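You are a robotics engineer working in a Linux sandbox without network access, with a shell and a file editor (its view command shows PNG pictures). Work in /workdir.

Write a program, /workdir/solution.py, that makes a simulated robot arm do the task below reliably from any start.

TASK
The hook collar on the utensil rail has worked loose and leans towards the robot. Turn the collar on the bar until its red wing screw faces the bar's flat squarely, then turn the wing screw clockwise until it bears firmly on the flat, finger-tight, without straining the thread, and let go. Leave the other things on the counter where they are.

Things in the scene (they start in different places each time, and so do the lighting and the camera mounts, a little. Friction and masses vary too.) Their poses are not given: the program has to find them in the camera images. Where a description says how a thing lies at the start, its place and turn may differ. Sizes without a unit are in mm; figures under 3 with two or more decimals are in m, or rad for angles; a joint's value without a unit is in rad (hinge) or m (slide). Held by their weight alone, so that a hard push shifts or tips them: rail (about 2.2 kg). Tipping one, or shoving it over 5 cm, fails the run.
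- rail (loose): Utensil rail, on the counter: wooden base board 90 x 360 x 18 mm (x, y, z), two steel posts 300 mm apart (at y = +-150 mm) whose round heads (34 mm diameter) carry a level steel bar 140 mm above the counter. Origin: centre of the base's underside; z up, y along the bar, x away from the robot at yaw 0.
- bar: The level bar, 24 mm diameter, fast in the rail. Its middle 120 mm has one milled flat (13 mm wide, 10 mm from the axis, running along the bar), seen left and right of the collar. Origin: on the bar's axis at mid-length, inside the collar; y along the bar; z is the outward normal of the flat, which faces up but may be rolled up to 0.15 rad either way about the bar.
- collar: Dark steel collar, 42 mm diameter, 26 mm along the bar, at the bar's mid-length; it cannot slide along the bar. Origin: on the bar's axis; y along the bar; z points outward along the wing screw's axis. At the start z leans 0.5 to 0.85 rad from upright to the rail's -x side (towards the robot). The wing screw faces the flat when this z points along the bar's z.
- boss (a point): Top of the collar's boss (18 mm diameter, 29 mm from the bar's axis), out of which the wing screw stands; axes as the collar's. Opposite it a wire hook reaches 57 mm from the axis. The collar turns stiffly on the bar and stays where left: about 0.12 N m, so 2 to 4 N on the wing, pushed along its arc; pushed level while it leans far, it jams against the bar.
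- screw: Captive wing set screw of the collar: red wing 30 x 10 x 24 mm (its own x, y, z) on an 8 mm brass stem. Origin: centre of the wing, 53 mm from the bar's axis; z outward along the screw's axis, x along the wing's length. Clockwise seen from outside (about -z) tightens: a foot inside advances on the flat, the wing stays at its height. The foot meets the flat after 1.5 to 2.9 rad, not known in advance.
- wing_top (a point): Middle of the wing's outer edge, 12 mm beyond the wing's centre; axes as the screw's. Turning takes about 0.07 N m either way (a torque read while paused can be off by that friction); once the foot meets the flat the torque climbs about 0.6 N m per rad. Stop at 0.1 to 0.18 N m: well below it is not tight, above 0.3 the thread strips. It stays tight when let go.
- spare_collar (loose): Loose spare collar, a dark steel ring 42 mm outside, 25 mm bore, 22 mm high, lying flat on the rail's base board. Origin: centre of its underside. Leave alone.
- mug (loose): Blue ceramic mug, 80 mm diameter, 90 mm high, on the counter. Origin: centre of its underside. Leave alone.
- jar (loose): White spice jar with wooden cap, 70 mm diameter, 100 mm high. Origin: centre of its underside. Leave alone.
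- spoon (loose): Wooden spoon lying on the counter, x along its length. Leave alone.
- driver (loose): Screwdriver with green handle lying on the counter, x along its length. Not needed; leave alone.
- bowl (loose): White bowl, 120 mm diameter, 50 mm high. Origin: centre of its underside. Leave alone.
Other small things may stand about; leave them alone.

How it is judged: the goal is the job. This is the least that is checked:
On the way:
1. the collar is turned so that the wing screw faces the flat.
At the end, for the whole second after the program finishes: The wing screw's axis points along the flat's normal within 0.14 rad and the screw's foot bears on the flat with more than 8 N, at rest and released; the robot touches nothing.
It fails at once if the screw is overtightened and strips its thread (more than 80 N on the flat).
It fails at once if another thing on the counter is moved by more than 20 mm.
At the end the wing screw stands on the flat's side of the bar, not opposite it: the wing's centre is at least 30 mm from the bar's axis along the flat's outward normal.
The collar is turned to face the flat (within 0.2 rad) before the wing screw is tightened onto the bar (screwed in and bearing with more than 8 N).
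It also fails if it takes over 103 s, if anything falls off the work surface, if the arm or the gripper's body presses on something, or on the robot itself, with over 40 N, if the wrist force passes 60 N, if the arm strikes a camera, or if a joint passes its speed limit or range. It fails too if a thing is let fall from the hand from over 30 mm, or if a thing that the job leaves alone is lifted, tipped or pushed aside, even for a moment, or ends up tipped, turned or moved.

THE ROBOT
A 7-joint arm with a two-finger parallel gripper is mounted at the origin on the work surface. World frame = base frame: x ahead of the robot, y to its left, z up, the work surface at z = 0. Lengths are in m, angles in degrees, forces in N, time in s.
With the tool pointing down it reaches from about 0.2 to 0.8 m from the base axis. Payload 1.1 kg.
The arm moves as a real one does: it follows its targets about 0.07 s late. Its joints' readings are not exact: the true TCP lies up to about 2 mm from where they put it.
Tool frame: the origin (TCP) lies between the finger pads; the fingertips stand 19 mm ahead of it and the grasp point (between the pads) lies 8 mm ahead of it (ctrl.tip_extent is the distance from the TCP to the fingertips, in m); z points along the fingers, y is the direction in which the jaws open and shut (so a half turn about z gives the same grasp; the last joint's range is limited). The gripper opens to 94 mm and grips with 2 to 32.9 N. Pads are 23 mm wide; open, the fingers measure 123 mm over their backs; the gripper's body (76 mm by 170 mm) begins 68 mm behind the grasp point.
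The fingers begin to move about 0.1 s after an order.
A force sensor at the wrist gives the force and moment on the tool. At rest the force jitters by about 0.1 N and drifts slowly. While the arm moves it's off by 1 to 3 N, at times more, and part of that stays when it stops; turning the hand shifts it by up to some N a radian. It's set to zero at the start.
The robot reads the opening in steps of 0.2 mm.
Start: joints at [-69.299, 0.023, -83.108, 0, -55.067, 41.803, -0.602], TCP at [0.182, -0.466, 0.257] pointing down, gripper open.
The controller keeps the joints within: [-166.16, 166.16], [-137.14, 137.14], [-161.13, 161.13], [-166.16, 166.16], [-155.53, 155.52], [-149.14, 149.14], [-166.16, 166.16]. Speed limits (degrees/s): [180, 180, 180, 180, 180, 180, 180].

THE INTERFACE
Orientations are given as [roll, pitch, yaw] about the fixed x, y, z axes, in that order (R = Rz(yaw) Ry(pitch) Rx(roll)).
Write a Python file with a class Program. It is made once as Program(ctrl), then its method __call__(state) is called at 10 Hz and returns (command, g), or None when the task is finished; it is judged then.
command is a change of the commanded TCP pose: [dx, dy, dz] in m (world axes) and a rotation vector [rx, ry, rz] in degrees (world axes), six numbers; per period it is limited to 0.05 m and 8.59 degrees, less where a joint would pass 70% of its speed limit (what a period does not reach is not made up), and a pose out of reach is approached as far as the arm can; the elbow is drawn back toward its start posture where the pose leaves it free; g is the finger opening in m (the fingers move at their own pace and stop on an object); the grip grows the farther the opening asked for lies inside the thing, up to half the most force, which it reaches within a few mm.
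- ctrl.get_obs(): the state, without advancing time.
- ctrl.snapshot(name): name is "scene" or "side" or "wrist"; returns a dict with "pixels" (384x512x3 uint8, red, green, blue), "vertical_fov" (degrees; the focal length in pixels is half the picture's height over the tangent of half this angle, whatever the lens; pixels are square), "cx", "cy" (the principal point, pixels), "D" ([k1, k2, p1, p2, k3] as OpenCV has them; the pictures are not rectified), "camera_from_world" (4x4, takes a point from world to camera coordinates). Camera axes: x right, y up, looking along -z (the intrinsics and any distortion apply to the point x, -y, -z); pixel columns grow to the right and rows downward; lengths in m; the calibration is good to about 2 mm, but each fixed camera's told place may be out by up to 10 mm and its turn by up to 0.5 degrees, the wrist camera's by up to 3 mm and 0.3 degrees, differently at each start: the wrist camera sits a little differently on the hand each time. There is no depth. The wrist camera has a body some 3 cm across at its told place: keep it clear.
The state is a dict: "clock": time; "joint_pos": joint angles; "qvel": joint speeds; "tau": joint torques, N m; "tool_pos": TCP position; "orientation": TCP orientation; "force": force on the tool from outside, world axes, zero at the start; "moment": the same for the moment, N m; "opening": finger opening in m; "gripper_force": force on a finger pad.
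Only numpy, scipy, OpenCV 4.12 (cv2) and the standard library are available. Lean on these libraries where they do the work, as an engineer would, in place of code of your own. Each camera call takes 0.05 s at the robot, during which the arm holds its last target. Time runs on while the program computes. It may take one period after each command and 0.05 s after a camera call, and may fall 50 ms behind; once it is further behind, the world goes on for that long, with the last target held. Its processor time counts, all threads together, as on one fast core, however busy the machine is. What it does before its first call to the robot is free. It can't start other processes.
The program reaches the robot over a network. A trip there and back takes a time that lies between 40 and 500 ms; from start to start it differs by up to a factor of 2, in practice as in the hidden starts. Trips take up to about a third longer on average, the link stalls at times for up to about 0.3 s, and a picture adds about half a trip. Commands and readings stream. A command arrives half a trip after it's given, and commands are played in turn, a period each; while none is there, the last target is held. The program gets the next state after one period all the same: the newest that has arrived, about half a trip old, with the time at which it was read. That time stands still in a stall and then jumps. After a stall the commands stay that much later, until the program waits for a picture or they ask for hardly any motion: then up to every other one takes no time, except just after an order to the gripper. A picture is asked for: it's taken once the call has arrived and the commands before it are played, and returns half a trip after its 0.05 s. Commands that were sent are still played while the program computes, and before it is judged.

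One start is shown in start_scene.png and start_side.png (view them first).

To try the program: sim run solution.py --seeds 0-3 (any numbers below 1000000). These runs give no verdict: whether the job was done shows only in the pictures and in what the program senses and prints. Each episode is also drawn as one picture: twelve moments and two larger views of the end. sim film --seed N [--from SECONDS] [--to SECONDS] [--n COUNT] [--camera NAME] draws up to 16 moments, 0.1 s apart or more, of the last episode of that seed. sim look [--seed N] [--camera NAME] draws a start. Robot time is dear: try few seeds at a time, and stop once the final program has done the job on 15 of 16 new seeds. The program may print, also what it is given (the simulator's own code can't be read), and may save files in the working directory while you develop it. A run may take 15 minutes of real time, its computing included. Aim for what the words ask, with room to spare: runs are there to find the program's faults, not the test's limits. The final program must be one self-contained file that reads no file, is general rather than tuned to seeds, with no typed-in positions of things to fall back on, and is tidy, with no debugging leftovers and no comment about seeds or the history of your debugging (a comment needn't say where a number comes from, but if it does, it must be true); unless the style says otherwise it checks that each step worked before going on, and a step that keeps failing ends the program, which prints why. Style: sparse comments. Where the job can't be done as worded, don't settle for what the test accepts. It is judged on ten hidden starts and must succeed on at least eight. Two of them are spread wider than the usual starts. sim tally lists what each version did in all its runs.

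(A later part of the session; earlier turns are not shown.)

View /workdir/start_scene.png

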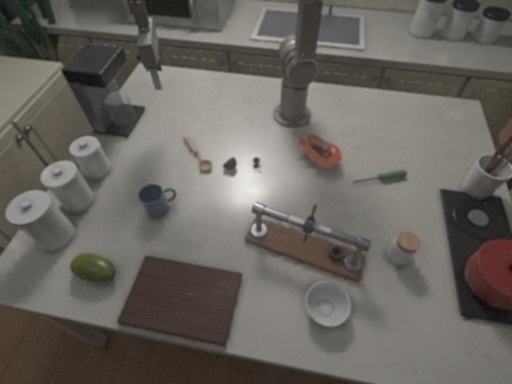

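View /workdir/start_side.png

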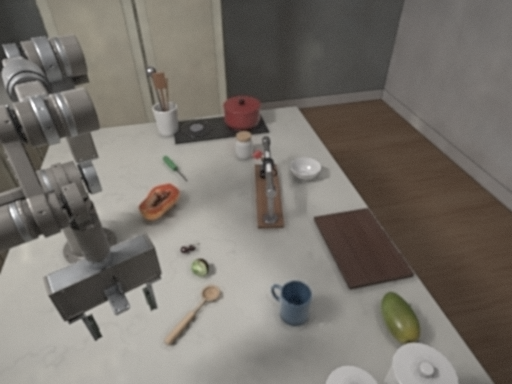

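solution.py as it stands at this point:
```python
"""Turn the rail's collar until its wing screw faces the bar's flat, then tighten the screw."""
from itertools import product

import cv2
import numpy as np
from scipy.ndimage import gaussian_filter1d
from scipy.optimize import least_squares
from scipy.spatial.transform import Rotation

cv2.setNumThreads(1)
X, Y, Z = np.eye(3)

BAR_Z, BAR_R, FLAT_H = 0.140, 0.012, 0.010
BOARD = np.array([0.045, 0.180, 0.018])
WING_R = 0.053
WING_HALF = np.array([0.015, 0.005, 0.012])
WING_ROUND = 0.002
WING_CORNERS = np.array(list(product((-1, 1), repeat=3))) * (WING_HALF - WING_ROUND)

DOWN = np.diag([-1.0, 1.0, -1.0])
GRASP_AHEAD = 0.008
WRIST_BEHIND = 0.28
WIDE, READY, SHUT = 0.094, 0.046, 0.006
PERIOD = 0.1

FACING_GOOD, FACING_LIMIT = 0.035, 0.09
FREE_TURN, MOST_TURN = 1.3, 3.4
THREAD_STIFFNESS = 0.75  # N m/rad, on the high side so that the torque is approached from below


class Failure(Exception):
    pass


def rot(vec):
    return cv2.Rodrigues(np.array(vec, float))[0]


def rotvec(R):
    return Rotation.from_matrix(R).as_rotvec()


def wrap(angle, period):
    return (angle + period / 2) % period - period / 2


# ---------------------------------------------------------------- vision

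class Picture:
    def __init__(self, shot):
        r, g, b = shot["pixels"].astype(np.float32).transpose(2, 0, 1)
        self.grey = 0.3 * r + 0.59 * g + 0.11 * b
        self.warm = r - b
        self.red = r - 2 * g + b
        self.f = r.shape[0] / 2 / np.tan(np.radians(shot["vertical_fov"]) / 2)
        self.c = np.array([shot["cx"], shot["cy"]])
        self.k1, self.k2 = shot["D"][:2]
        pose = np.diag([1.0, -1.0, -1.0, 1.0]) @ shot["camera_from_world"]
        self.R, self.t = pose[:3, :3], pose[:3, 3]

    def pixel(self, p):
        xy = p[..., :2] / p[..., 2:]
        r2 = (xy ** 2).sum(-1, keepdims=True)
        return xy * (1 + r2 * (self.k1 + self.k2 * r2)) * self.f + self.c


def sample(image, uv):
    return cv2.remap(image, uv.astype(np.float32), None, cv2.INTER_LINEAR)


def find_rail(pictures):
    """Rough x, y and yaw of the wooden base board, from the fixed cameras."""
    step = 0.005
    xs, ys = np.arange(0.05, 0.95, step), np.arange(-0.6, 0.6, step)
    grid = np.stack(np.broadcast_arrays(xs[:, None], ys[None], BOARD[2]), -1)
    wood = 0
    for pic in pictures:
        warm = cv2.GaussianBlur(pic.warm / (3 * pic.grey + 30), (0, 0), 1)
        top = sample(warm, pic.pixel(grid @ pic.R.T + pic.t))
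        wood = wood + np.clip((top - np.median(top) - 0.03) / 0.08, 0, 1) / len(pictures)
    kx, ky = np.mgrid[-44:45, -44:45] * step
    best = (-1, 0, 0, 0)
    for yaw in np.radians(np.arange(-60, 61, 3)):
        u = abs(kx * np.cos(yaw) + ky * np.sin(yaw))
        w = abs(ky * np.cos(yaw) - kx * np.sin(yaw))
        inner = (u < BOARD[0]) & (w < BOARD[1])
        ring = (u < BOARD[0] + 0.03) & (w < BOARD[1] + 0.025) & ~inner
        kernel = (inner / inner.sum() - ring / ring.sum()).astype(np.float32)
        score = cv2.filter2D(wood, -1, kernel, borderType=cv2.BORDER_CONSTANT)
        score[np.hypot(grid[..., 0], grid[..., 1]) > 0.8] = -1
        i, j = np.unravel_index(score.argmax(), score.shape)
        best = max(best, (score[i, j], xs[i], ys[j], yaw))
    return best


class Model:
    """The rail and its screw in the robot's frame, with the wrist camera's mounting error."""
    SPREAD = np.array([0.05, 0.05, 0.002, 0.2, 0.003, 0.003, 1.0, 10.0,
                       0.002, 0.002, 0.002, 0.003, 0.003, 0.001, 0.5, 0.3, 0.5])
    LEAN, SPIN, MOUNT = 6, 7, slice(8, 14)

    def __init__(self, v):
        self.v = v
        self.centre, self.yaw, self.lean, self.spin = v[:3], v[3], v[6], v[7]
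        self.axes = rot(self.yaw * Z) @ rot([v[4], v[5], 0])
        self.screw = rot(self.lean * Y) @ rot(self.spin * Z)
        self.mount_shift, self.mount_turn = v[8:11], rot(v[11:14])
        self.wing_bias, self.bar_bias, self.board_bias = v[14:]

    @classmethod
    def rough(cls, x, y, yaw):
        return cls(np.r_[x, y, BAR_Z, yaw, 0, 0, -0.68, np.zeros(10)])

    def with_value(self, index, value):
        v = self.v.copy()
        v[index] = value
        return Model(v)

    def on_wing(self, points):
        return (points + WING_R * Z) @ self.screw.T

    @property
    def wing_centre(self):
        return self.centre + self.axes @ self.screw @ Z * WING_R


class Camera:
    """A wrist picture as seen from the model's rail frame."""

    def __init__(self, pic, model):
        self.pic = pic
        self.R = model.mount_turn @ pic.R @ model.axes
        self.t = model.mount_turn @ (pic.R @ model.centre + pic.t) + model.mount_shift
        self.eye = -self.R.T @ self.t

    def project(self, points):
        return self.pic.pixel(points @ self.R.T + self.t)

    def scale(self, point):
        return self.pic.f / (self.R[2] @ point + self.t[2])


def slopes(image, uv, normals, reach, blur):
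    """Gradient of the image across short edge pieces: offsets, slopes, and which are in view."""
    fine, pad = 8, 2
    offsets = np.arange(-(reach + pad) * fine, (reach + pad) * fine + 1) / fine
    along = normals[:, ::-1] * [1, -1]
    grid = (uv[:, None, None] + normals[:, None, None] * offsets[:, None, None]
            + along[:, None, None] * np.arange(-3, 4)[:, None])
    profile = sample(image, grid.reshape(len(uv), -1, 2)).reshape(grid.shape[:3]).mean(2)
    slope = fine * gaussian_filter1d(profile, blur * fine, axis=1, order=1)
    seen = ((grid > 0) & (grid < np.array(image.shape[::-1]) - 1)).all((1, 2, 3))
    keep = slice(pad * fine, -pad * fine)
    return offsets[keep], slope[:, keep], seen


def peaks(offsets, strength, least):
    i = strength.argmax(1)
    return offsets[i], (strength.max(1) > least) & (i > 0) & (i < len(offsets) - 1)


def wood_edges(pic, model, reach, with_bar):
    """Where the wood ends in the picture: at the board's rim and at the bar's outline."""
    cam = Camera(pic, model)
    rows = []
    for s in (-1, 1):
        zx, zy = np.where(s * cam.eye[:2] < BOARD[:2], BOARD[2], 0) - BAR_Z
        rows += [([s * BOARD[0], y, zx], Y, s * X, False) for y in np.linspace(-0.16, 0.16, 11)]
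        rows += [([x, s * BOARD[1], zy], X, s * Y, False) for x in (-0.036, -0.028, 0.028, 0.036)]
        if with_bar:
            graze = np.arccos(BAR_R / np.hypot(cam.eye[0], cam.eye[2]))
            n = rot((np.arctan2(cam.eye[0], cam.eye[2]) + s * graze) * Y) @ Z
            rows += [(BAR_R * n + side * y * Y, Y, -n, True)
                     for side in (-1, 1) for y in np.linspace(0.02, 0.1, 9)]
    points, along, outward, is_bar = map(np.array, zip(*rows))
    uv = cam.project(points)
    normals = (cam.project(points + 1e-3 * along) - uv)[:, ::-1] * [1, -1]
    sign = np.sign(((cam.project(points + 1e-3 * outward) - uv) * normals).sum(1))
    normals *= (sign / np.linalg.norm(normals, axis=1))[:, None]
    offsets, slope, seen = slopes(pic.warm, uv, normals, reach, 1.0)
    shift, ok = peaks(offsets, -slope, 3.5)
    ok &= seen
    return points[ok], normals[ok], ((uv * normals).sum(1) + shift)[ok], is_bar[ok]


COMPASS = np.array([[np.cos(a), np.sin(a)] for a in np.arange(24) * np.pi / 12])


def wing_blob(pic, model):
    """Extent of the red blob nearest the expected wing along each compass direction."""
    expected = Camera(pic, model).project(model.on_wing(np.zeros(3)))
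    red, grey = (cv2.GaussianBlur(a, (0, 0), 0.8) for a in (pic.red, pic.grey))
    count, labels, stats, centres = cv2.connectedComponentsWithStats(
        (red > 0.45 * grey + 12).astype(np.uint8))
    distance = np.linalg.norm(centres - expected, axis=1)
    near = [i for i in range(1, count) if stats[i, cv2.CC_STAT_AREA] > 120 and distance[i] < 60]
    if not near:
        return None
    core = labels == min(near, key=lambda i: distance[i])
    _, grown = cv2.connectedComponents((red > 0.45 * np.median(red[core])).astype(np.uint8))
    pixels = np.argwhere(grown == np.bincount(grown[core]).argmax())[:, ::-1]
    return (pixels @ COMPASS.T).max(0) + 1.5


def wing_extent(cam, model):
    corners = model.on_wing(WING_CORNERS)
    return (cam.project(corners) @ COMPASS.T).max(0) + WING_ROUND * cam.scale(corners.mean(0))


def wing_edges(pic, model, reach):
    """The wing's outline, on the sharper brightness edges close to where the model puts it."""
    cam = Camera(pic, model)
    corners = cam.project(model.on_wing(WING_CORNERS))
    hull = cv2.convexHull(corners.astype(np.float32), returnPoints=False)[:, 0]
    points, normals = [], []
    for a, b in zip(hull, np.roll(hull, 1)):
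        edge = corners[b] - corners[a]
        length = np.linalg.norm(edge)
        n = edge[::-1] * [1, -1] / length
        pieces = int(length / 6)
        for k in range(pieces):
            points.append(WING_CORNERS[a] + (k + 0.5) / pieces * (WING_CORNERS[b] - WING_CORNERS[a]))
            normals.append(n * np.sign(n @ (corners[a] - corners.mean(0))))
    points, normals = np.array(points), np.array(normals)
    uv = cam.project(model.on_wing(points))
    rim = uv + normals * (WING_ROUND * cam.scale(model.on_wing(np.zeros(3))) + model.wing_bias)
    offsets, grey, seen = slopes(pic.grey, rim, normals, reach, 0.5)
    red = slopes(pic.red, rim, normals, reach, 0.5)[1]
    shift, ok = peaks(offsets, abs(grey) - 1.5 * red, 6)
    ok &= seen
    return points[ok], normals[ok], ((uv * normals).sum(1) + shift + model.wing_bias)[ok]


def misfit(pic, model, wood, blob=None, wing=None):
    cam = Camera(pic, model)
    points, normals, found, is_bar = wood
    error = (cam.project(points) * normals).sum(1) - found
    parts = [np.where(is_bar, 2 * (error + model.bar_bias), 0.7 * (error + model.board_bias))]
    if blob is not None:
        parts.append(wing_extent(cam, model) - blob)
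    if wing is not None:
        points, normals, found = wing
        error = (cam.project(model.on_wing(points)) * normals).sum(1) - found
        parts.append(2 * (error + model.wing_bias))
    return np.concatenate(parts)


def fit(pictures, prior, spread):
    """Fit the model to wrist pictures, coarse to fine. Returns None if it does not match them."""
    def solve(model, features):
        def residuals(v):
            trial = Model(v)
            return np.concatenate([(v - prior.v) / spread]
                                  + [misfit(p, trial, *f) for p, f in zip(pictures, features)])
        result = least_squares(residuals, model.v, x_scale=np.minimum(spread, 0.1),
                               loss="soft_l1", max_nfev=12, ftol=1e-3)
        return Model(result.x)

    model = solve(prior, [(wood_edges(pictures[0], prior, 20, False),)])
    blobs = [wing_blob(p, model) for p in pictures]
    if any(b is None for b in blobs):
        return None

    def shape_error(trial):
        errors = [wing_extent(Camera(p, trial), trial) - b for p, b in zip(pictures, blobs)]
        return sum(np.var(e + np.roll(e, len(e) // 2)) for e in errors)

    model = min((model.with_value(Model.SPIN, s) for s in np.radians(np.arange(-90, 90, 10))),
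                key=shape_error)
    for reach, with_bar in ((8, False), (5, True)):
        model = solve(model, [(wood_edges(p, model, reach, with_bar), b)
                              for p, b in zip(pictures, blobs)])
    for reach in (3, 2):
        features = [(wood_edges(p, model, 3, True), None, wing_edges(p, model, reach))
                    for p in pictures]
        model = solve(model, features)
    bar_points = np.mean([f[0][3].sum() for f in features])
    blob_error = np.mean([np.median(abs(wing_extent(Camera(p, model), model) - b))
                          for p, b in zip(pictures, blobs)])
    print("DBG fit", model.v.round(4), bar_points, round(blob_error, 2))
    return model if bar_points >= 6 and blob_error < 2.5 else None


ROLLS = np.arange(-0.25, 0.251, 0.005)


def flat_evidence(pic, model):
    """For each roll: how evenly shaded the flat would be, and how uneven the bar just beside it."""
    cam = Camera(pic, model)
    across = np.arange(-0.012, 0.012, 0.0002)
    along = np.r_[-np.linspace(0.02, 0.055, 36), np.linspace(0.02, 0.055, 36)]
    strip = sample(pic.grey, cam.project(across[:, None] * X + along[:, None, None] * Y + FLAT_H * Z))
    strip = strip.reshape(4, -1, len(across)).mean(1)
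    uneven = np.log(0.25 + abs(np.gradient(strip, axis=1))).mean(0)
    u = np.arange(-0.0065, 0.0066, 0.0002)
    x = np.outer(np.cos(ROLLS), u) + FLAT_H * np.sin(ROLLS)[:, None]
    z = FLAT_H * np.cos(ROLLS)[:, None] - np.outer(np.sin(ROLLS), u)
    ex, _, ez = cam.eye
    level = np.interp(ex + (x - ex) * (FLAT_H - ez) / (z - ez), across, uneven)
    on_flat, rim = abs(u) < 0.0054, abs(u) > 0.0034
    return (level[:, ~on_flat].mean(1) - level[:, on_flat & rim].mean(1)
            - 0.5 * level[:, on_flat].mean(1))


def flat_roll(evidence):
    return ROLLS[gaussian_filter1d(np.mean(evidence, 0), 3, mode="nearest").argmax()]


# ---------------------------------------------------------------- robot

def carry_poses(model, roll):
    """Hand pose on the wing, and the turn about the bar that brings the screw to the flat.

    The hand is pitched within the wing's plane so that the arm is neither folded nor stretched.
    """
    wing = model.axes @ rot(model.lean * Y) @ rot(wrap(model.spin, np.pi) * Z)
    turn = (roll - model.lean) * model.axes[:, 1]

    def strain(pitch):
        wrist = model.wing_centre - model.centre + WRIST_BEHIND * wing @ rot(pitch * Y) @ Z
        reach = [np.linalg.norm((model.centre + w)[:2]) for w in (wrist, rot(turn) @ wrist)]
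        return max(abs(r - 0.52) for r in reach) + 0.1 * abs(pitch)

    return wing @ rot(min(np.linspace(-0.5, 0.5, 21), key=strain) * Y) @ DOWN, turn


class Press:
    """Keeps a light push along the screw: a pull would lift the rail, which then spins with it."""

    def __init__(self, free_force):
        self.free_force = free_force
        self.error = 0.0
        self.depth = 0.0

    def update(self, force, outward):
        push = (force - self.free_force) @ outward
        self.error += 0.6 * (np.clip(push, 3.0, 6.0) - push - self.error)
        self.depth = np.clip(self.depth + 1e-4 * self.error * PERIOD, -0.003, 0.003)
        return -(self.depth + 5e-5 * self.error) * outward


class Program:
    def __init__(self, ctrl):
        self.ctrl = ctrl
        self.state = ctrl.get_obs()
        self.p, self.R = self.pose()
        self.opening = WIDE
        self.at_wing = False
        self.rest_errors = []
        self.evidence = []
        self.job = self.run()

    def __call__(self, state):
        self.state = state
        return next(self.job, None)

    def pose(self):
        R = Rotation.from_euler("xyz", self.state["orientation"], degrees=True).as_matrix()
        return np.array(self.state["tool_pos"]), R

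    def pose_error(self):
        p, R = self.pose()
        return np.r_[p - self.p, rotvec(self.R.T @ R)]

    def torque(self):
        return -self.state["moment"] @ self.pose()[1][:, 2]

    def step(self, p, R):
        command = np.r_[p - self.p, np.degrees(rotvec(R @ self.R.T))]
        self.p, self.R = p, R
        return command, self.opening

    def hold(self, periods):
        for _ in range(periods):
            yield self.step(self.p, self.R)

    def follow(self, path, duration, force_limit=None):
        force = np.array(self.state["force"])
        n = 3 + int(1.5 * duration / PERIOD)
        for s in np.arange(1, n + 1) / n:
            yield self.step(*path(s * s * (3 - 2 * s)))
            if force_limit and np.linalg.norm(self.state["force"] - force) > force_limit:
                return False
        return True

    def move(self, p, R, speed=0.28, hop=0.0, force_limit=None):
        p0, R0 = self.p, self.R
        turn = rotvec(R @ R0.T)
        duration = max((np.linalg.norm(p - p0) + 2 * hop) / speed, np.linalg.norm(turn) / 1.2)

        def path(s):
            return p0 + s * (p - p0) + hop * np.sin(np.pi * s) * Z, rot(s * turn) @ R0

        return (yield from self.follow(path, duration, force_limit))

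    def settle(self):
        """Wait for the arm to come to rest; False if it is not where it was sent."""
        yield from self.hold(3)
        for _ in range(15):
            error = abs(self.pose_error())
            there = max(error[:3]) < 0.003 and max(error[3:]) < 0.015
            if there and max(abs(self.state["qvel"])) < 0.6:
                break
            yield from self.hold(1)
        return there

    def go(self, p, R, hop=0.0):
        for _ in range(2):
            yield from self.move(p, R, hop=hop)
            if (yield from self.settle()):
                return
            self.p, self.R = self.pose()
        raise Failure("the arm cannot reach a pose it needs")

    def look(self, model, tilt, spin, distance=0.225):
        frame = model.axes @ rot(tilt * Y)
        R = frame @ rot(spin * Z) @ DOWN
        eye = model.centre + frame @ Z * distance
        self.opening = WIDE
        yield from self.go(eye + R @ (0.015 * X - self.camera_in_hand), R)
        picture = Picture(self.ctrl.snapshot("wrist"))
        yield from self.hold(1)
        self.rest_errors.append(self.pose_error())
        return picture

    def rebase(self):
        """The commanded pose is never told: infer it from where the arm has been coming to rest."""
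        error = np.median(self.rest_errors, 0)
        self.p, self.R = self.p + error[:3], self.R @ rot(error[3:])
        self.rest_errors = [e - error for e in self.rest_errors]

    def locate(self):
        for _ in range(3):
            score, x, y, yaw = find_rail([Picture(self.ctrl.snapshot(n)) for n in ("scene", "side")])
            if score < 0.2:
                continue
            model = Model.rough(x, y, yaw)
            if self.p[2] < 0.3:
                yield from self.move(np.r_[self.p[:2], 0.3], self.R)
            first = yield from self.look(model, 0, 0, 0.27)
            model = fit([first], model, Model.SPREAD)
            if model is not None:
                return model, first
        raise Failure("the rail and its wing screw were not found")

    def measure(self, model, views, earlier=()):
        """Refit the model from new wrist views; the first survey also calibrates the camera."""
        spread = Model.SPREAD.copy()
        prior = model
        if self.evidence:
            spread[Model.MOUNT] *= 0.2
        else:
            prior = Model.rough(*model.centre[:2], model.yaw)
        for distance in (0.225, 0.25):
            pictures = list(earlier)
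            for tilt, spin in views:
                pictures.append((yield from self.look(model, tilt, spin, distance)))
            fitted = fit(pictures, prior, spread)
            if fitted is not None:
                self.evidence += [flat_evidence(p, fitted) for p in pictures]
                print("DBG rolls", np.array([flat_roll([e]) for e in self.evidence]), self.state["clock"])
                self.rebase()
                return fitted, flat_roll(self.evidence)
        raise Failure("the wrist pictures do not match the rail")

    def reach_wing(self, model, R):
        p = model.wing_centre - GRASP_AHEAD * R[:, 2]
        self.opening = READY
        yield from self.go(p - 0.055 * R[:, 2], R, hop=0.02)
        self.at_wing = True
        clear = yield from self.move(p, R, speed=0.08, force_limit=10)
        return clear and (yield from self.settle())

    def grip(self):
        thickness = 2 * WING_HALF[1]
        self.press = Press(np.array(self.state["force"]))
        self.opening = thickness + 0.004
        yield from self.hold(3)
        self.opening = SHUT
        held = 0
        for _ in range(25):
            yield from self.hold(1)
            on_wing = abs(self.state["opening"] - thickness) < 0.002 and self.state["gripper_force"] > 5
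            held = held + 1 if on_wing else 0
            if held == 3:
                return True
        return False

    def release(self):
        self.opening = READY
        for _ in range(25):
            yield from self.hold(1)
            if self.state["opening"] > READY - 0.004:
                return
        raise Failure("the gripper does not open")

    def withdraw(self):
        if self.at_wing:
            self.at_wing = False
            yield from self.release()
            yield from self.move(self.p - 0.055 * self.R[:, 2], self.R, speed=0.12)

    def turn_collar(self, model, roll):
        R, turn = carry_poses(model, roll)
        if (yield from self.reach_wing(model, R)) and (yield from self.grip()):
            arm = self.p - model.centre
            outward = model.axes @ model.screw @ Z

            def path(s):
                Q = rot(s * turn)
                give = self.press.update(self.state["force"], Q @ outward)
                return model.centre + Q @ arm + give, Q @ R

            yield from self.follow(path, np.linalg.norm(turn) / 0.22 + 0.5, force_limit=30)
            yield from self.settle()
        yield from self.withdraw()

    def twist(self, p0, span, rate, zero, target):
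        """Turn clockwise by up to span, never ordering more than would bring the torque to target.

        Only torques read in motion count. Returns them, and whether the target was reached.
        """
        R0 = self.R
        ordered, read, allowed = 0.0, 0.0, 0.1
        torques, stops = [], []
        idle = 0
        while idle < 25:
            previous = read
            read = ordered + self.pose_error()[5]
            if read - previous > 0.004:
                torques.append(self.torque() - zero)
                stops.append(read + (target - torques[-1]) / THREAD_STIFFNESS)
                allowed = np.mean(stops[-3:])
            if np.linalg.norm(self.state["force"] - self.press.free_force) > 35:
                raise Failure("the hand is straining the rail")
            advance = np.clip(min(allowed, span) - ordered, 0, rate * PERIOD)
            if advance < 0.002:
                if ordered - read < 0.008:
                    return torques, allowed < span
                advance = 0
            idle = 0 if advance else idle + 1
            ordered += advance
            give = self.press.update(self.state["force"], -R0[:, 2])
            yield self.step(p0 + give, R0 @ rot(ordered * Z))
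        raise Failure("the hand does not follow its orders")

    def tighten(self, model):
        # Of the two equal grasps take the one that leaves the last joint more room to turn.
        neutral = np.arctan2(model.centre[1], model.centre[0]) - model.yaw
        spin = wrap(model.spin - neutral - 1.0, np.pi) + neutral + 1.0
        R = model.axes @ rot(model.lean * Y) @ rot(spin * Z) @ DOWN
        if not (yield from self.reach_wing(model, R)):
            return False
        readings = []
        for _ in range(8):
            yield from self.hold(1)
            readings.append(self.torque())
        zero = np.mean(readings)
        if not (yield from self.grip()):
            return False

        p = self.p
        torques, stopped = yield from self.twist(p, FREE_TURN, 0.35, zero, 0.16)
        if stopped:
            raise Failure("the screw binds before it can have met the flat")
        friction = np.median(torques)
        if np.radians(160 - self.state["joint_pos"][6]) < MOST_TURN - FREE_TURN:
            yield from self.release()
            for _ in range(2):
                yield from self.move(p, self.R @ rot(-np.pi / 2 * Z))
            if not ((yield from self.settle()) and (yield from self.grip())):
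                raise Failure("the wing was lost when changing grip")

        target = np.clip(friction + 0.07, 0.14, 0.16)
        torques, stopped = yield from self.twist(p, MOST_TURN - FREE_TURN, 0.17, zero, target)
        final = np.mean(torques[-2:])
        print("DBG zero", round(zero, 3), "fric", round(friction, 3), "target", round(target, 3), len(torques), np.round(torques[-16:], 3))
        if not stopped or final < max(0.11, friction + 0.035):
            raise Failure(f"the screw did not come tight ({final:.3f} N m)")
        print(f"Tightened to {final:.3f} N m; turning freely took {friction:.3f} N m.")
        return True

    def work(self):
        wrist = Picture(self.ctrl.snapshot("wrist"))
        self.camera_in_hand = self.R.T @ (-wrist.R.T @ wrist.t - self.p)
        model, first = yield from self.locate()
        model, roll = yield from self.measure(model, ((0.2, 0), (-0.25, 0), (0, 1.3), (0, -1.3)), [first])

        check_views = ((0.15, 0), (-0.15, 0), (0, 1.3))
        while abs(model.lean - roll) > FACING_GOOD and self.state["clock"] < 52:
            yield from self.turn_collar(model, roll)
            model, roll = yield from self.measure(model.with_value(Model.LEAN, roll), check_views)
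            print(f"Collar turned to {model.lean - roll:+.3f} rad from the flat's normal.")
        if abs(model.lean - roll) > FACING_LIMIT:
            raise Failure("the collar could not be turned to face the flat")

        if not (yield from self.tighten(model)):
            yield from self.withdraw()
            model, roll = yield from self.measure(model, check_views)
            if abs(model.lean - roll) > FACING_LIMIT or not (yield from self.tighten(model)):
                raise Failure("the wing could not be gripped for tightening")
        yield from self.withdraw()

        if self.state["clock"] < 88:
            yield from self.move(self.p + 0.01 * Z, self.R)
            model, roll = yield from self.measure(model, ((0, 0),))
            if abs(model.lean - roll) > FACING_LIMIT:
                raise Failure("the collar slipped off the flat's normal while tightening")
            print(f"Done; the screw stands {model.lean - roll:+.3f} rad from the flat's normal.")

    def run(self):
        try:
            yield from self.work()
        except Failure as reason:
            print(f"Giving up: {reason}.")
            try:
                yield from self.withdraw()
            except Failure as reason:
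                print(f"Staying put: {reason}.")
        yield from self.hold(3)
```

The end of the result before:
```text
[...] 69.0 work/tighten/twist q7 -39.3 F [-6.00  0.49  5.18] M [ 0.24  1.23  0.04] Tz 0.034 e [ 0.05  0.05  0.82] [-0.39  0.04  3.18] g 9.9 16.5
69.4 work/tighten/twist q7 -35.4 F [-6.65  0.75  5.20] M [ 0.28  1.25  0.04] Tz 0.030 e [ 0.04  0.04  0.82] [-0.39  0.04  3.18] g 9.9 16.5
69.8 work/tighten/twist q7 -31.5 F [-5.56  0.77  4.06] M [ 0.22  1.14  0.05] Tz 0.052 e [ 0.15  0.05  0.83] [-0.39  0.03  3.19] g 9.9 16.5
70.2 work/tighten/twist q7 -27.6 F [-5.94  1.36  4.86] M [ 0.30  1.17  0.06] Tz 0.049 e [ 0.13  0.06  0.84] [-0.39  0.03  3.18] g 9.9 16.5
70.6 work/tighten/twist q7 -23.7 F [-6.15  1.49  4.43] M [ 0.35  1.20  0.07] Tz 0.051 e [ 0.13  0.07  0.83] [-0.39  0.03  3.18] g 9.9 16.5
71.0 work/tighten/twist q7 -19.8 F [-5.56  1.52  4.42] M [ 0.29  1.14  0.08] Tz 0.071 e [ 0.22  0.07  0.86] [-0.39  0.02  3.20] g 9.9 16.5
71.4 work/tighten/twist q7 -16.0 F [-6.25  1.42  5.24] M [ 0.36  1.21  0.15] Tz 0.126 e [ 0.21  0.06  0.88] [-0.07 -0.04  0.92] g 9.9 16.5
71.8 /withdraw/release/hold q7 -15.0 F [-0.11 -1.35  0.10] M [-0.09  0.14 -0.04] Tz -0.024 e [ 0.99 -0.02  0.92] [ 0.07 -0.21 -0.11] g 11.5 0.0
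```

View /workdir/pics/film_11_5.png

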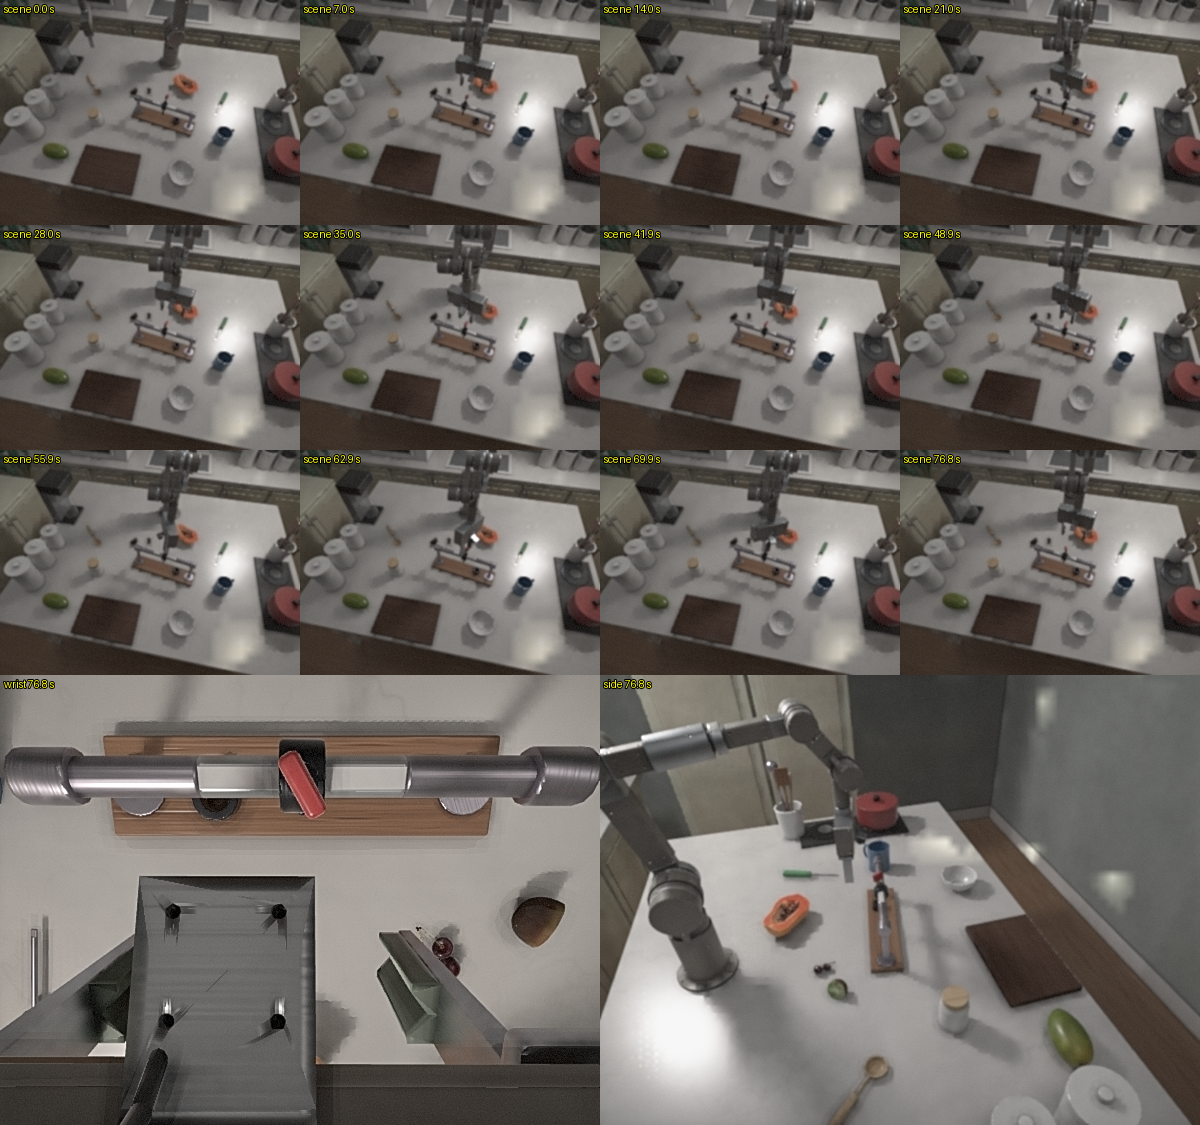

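```bash
cd /workdir; python3 - <<'E'
s=open('solution.py').read()
def rep(a,b):
    global s
    assert a in s,a
    s=s.replace(a,b)
def between(a,b,new):
    global s
    i=s.index(a);j=s.index(b,i);s=s[:i]+new+s[j:]

rep('"""Rough x, y and yaw of the wooden base board, from the fixed cameras."""','"""Likely (x, y, yaw) of the wooden base board in the fixed cameras, best first."""')
between('    best = (-1, 0, 0, 0)','        u = abs(kx','''    yaws = np.radians(np.arange(-60, 61, 3))
    scores = []
    for yaw in yaws:
''')
between('        score = cv2.filter2D','class Model','''        scores.append(cv2.filter2D(wood, -1, kernel, borderType=cv2.BORDER_CONSTANT))
    score, best_yaw = np.max(scores, 0), yaws[np.argmax(scores, 0)]
    radius = np.linalg.norm(grid[..., :2], axis=-1)
    score[(radius < 0.3) | (radius > 0.8)] = 0
    places = []
    while score.max() > 0.2 and len(places) < 3:
        i, j = np.unravel_index(score.argmax(), score.shape)
        print("DBG place", score.max().round(2), xs[i].round(3), ys[j].round(3))
        places.append((xs[i], ys[j], best_yaw[i, j]))
        score[np.linalg.norm(grid - grid[i, j], axis=-1) < 0.12] = 0
    return places


''')
between('    def locate(self):','    def measure','''    def locate(self):
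        places = find_rail([Picture(self.ctrl.snapshot(name)) for name in ("scene", "side")])
        yield from self.move(self.p + 0.04 * Z, self.R)
        for place, tilt in product(places, (0, 0.12)):
            first = yield from self.look(Model.rough(*place), tilt, 0, 0.27)
            model = fit([first], Model.rough(*place), Model.SPREAD)
            if model is not None:
                return model, first
        raise Failure("the rail and its wing screw were not found")

''')
rep('''    def go(self, p, R, hop=0.0):
''','''    def go(self, p, R, hop=0.0):
        if abs(self.last_joint() + rotvec(self.R.T @ R)[2]) > np.pi:
            yield from self.move(self.p, self.R @ rot(-np.sign(self.last_joint()) * Z))
''')
rep('''    def torque(self):
        return -self.state["moment"] @ self.pose()[1][:, 2]
''','''    def last_joint(self):
        return np.radians(self.state["joint_pos"][6])

    def torque_sample(self):
        return self.last_joint(), -np.dot(self.state["moment"], self.pose()[1][:, 2])

    def sampling(self, motion):
        samples = []
        for command in motion:
            yield command
            samples.append(self.torque_sample())
        return samples
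''')
between('    def twist(self','    def work','''    def twist(self, span, rate, zero, target):
        """Turn clockwise by up to span, never ordering more than would bring the torque to target.

        Only torques read in motion count. Returns those samples, and whether the target was reached.
        """
        p0, R0 = self.p, self.R
        ordered, read, allowed = 0.0, 0.0, 0.1
        samples, stops = [], []
        idle = 0
        while idle < 25:
            previous = read
            read = ordered + self.pose_error()[5]
            if read - previous > 0.004:
                joint, torque = self.torque_sample()
                samples.append((joint, torque))
                stops.append(read + (target - torque + zero(joint)) / THREAD_STIFFNESS)
                allowed = np.mean(stops[-3:])
            if np.linalg.norm(self.state["force"] - self.press.free_force) > 35:
                raise Failure("the hand is straining the rail")
            advance = np.clip(min(allowed, span) - ordered, 0, rate * PERIOD)
            if advance < 0.002:
                if ordered - read < 0.008:
                    return np.array(samples).T, allowed < span
                advance = 0
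            idle = 0 if advance else idle + 1
            ordered += advance
            give = self.press.update(self.state["force"], -R0[:, 2])
            yield self.step(p0 + give, R0 @ rot(ordered * Z))
        raise Failure("the hand does not follow its orders")

    def take_wing(self, model, R):
        """Grip the wing along its axis; returns torque samples taken just before closing."""
        for _ in range(2):
            if (yield from self.reach_wing(model, R)):
                samples = yield from self.sampling(self.hold(6))
                if (yield from self.grip()):
                    return samples
            yield from self.withdraw()
        raise Failure("the wing could not be gripped")

    def tighten(self, model):
        """A first stroke short of the flat, half a turn back in the air, and a second stroke."""
        # Of the two equal grasps, take the one that puts the last joint between -45 and 135 degrees.
        middle = np.arctan2(model.centre[1], model.centre[0]) - model.yaw - np.pi / 4
        spin = middle + wrap(model.spin - middle, np.pi)
        free = yield from self.take_wing(
            model, model.axes @ rot(model.lean * Y) @ rot(spin * Z) @ DOWN)
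        stroke = min(FREE_TURN, LAST_JOINT_MAX - self.last_joint())
        zero = np.poly1d(np.mean(free, 0)[1])
        (joint, torque), stopped = yield from self.twist(stroke, 0.35, zero, 0.21)
        if stopped:
            raise Failure("the screw binds before it can have met the flat")
        yield from self.withdraw()

        # The sensor's zero shifts as the hand turns; the way back measures it over both strokes.
        free = []
        for _ in range(2):
            free += yield from self.sampling(self.move(self.p, self.R @ rot(-np.pi / 2 * Z)))
        free += yield from self.take_wing(model, self.R)
        zero = np.poly1d(np.polyfit(*np.transpose(free), 2))
        friction = np.median(torque - zero(joint))

        target = np.clip(friction + 0.065, 0.135, 0.155)
        (joint, torque), stopped = yield from self.twist(MOST_TURN - stroke, 0.17, zero, target)
        torque -= zero(joint)
        print("DBG zero", zero(np.array([free[0][0], joint[0], joint[-1]])).round(3), "target", round(target, 3), len(torque), np.median(torque).round(3), np.round(torque[-14:], 3))
        final = np.mean(torque[-2:])
        if not stopped or final < max(0.11, friction + 0.03):
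            raise Failure(f"the screw did not come tight ({final:.3f} N m)")
        print(f"Tightened to {final:.3f} N m; turning freely took {friction:.3f} N m.")
        yield from self.withdraw()

''')
between('        if not (yield from self.tighten(model)):','    def run','''        yield from self.tighten(model)
        if self.state["clock"] < 90:
            yield from self.move(self.p + 0.01 * Z, self.R)
            model, roll = yield from self.measure(model, ((0, 0),))
            if abs(model.lean - roll) > FACING_LIMIT:
                raise Failure("the collar slipped off the flat's normal while tightening")
            print(f"Done; the screw stands {model.lean - roll:+.3f} rad from the flat's normal.")

''')
rep("check_views = ((0.15, 0), (-0.15, 0), (0, 1.3))\n        while","while")
rep("self.measure(model.with_value(Model.LEAN, roll), check_views)","self.measure(model.with_value(Model.LEAN, roll), CHECK_VIEWS)")
rep("((0.2, 0), (-0.25, 0), (0, 1.3), (0, -1.3))","SURVEY_VIEWS")
rep('self.state["clock"] < 52','self.state["clock"] < 47')
rep('''PERIOD = 0.1
''','''PERIOD = 0.1
LAST_JOINT_MAX = np.radians(158)

# Wrist views as (tilt about the bar, turn of the hand about its own axis).
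SURVEY_VIEWS = ((0.2, 0), (-0.2, 0), (0, 1.3), (0, -1.3))
CHECK_VIEWS = ((0.15, 0), (-0.15, 0), (0, -1.2))
''')
rep('np.clip(push, 3.0, 6.0)','np.clip(push, 2.5, 5.5)')
open('solution.py','w').write(s)
E
cat > c.py <<'E'
from solution import *
import solution,pickle,glob,io,contextlib
np.set_printoptions(precision=2,suppress=True,linewidth=200)
for f in sorted(glob.glob('d/r_*')):
    sh=pickle.load(open(f,'rb'))['shots']
    fx=[Picture(s) for n,s in sh if n!='wrist'][:2]
    print(f);pl=find_rail(fx)
    ws=[Picture(s) for n,s in sh if n=='wrist'][1:]
    with contextlib.redirect_stdout(io.StringIO()):
        m=fit(ws[:1],Model.rough(*pl[0]),Model.SPREAD);m=fit(ws[:5],Model.rough(*m.centre[:2],m.yaw),Model.SPREAD)
        m2=fit(ws[5:8],m.with_value(6,0),Model.SPREAD)
    o=[];w=[]
    for i,p in enumerate(ws[:8]):
        mm=m if i<5 else m2;cam=Camera(p,mm)
        mask=np.zeros(p.grey.shape,np.uint8);cv2.fillConvexPoly(mask,cv2.convexHull(cam.project(mm.on_wing(WING_CORNERS)).astype(np.int32)),1)
        r=(cv2.GaussianBlur(p.red,(0,0),.8)-12)/cv2.GaussianBlur(p.grey,(0,0),.8)
        o.append(np.sort(r[mask>0])[-200])
        ring=(cv2.dilate(mask,np.ones((61,61)))>0)&(cv2.dilate(mask,np.ones((15,15)))==0)
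        w.append(np.percentile(r[ring],99))
    print(np.array(o),np.array(w))
E
python3 c.py
```

```text
d/r_0.01207.pkl
DBG place 0.5 0.455 0.115
DBG place 0.32 0.42 0.23
DBG place 0.3 0.49 0.0
[0.65 0.66 0.82 0.65 0.68 0.68 0.62 0.64] [0.04 0.01 0.06 0.04 0.05 0.03 0.02 0.03]
d/r_0.09437.pkl
DBG place 0.5 0.455 0.115
DBG place 0.32 0.42 0.23
DBG place 0.3 0.49 0.0
[0.65 0.66 0.82 0.65 0.67 0.68 0.62 0.63] [0.04 0.01 0.07 0.04 0.05 0.03 0.02 0.03]
d/r_0.10391.pkl
DBG place 0.35 0.57 -0.08
DBG place 0.33 0.24 0.2
DBG place 0.23 0.53 -0.195
[0.61 0.62 0.69 0.7  0.64 0.72 0.7  0.69] [ 0.   -0.02  0.02 -0.   -0.    0.01  0.    0.01]
d/r_0.14342.pkl
DBG place 0.49 0.57 -0.02
DBG place 0.35 0.24 0.18
DBG place 0.34 0.565 0.1
[0.68 0.89 0.62 0.83 0.86 0.75 0.74 0.71] [-0.04 -0.06 -0.02 -0.04 -0.04 -0.03 -0.03 -0.03]
d/r_0.14894.pkl
DBG place 0.55 0.61 -0.01
DBG place 0.36 0.575 -0.125
DBG place 0.35 0.24 0.19
[0.68 0.8  0.69 0.84 0.82 0.79 0.7  0.73] [-0.01 -0.04 -0.   -0.02 -0.02 -0.01 -0.01 -0.01]
d/r_0.15006.pkl
DBG place 0.49 0.5 0.015
DBG place 0.39 0.78 -0.175
DBG place 0.34 0.23 0.195
Traceback (most recent call last):
  File "/workdir/c.py", line 14, in <module>
    mm=m if i<5 else m2;cam=Camera(p,mm)
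                            ~~~~~~^^^^^^
  File "/workdir/solution.py", line 144, in __init__
    self.R = model.mount_turn @ pic.R @ model.axes
             ^^^^^^^^^^^^^^^^
AttributeError: 'NoneType' object has no attribute 'mount_turn'
```

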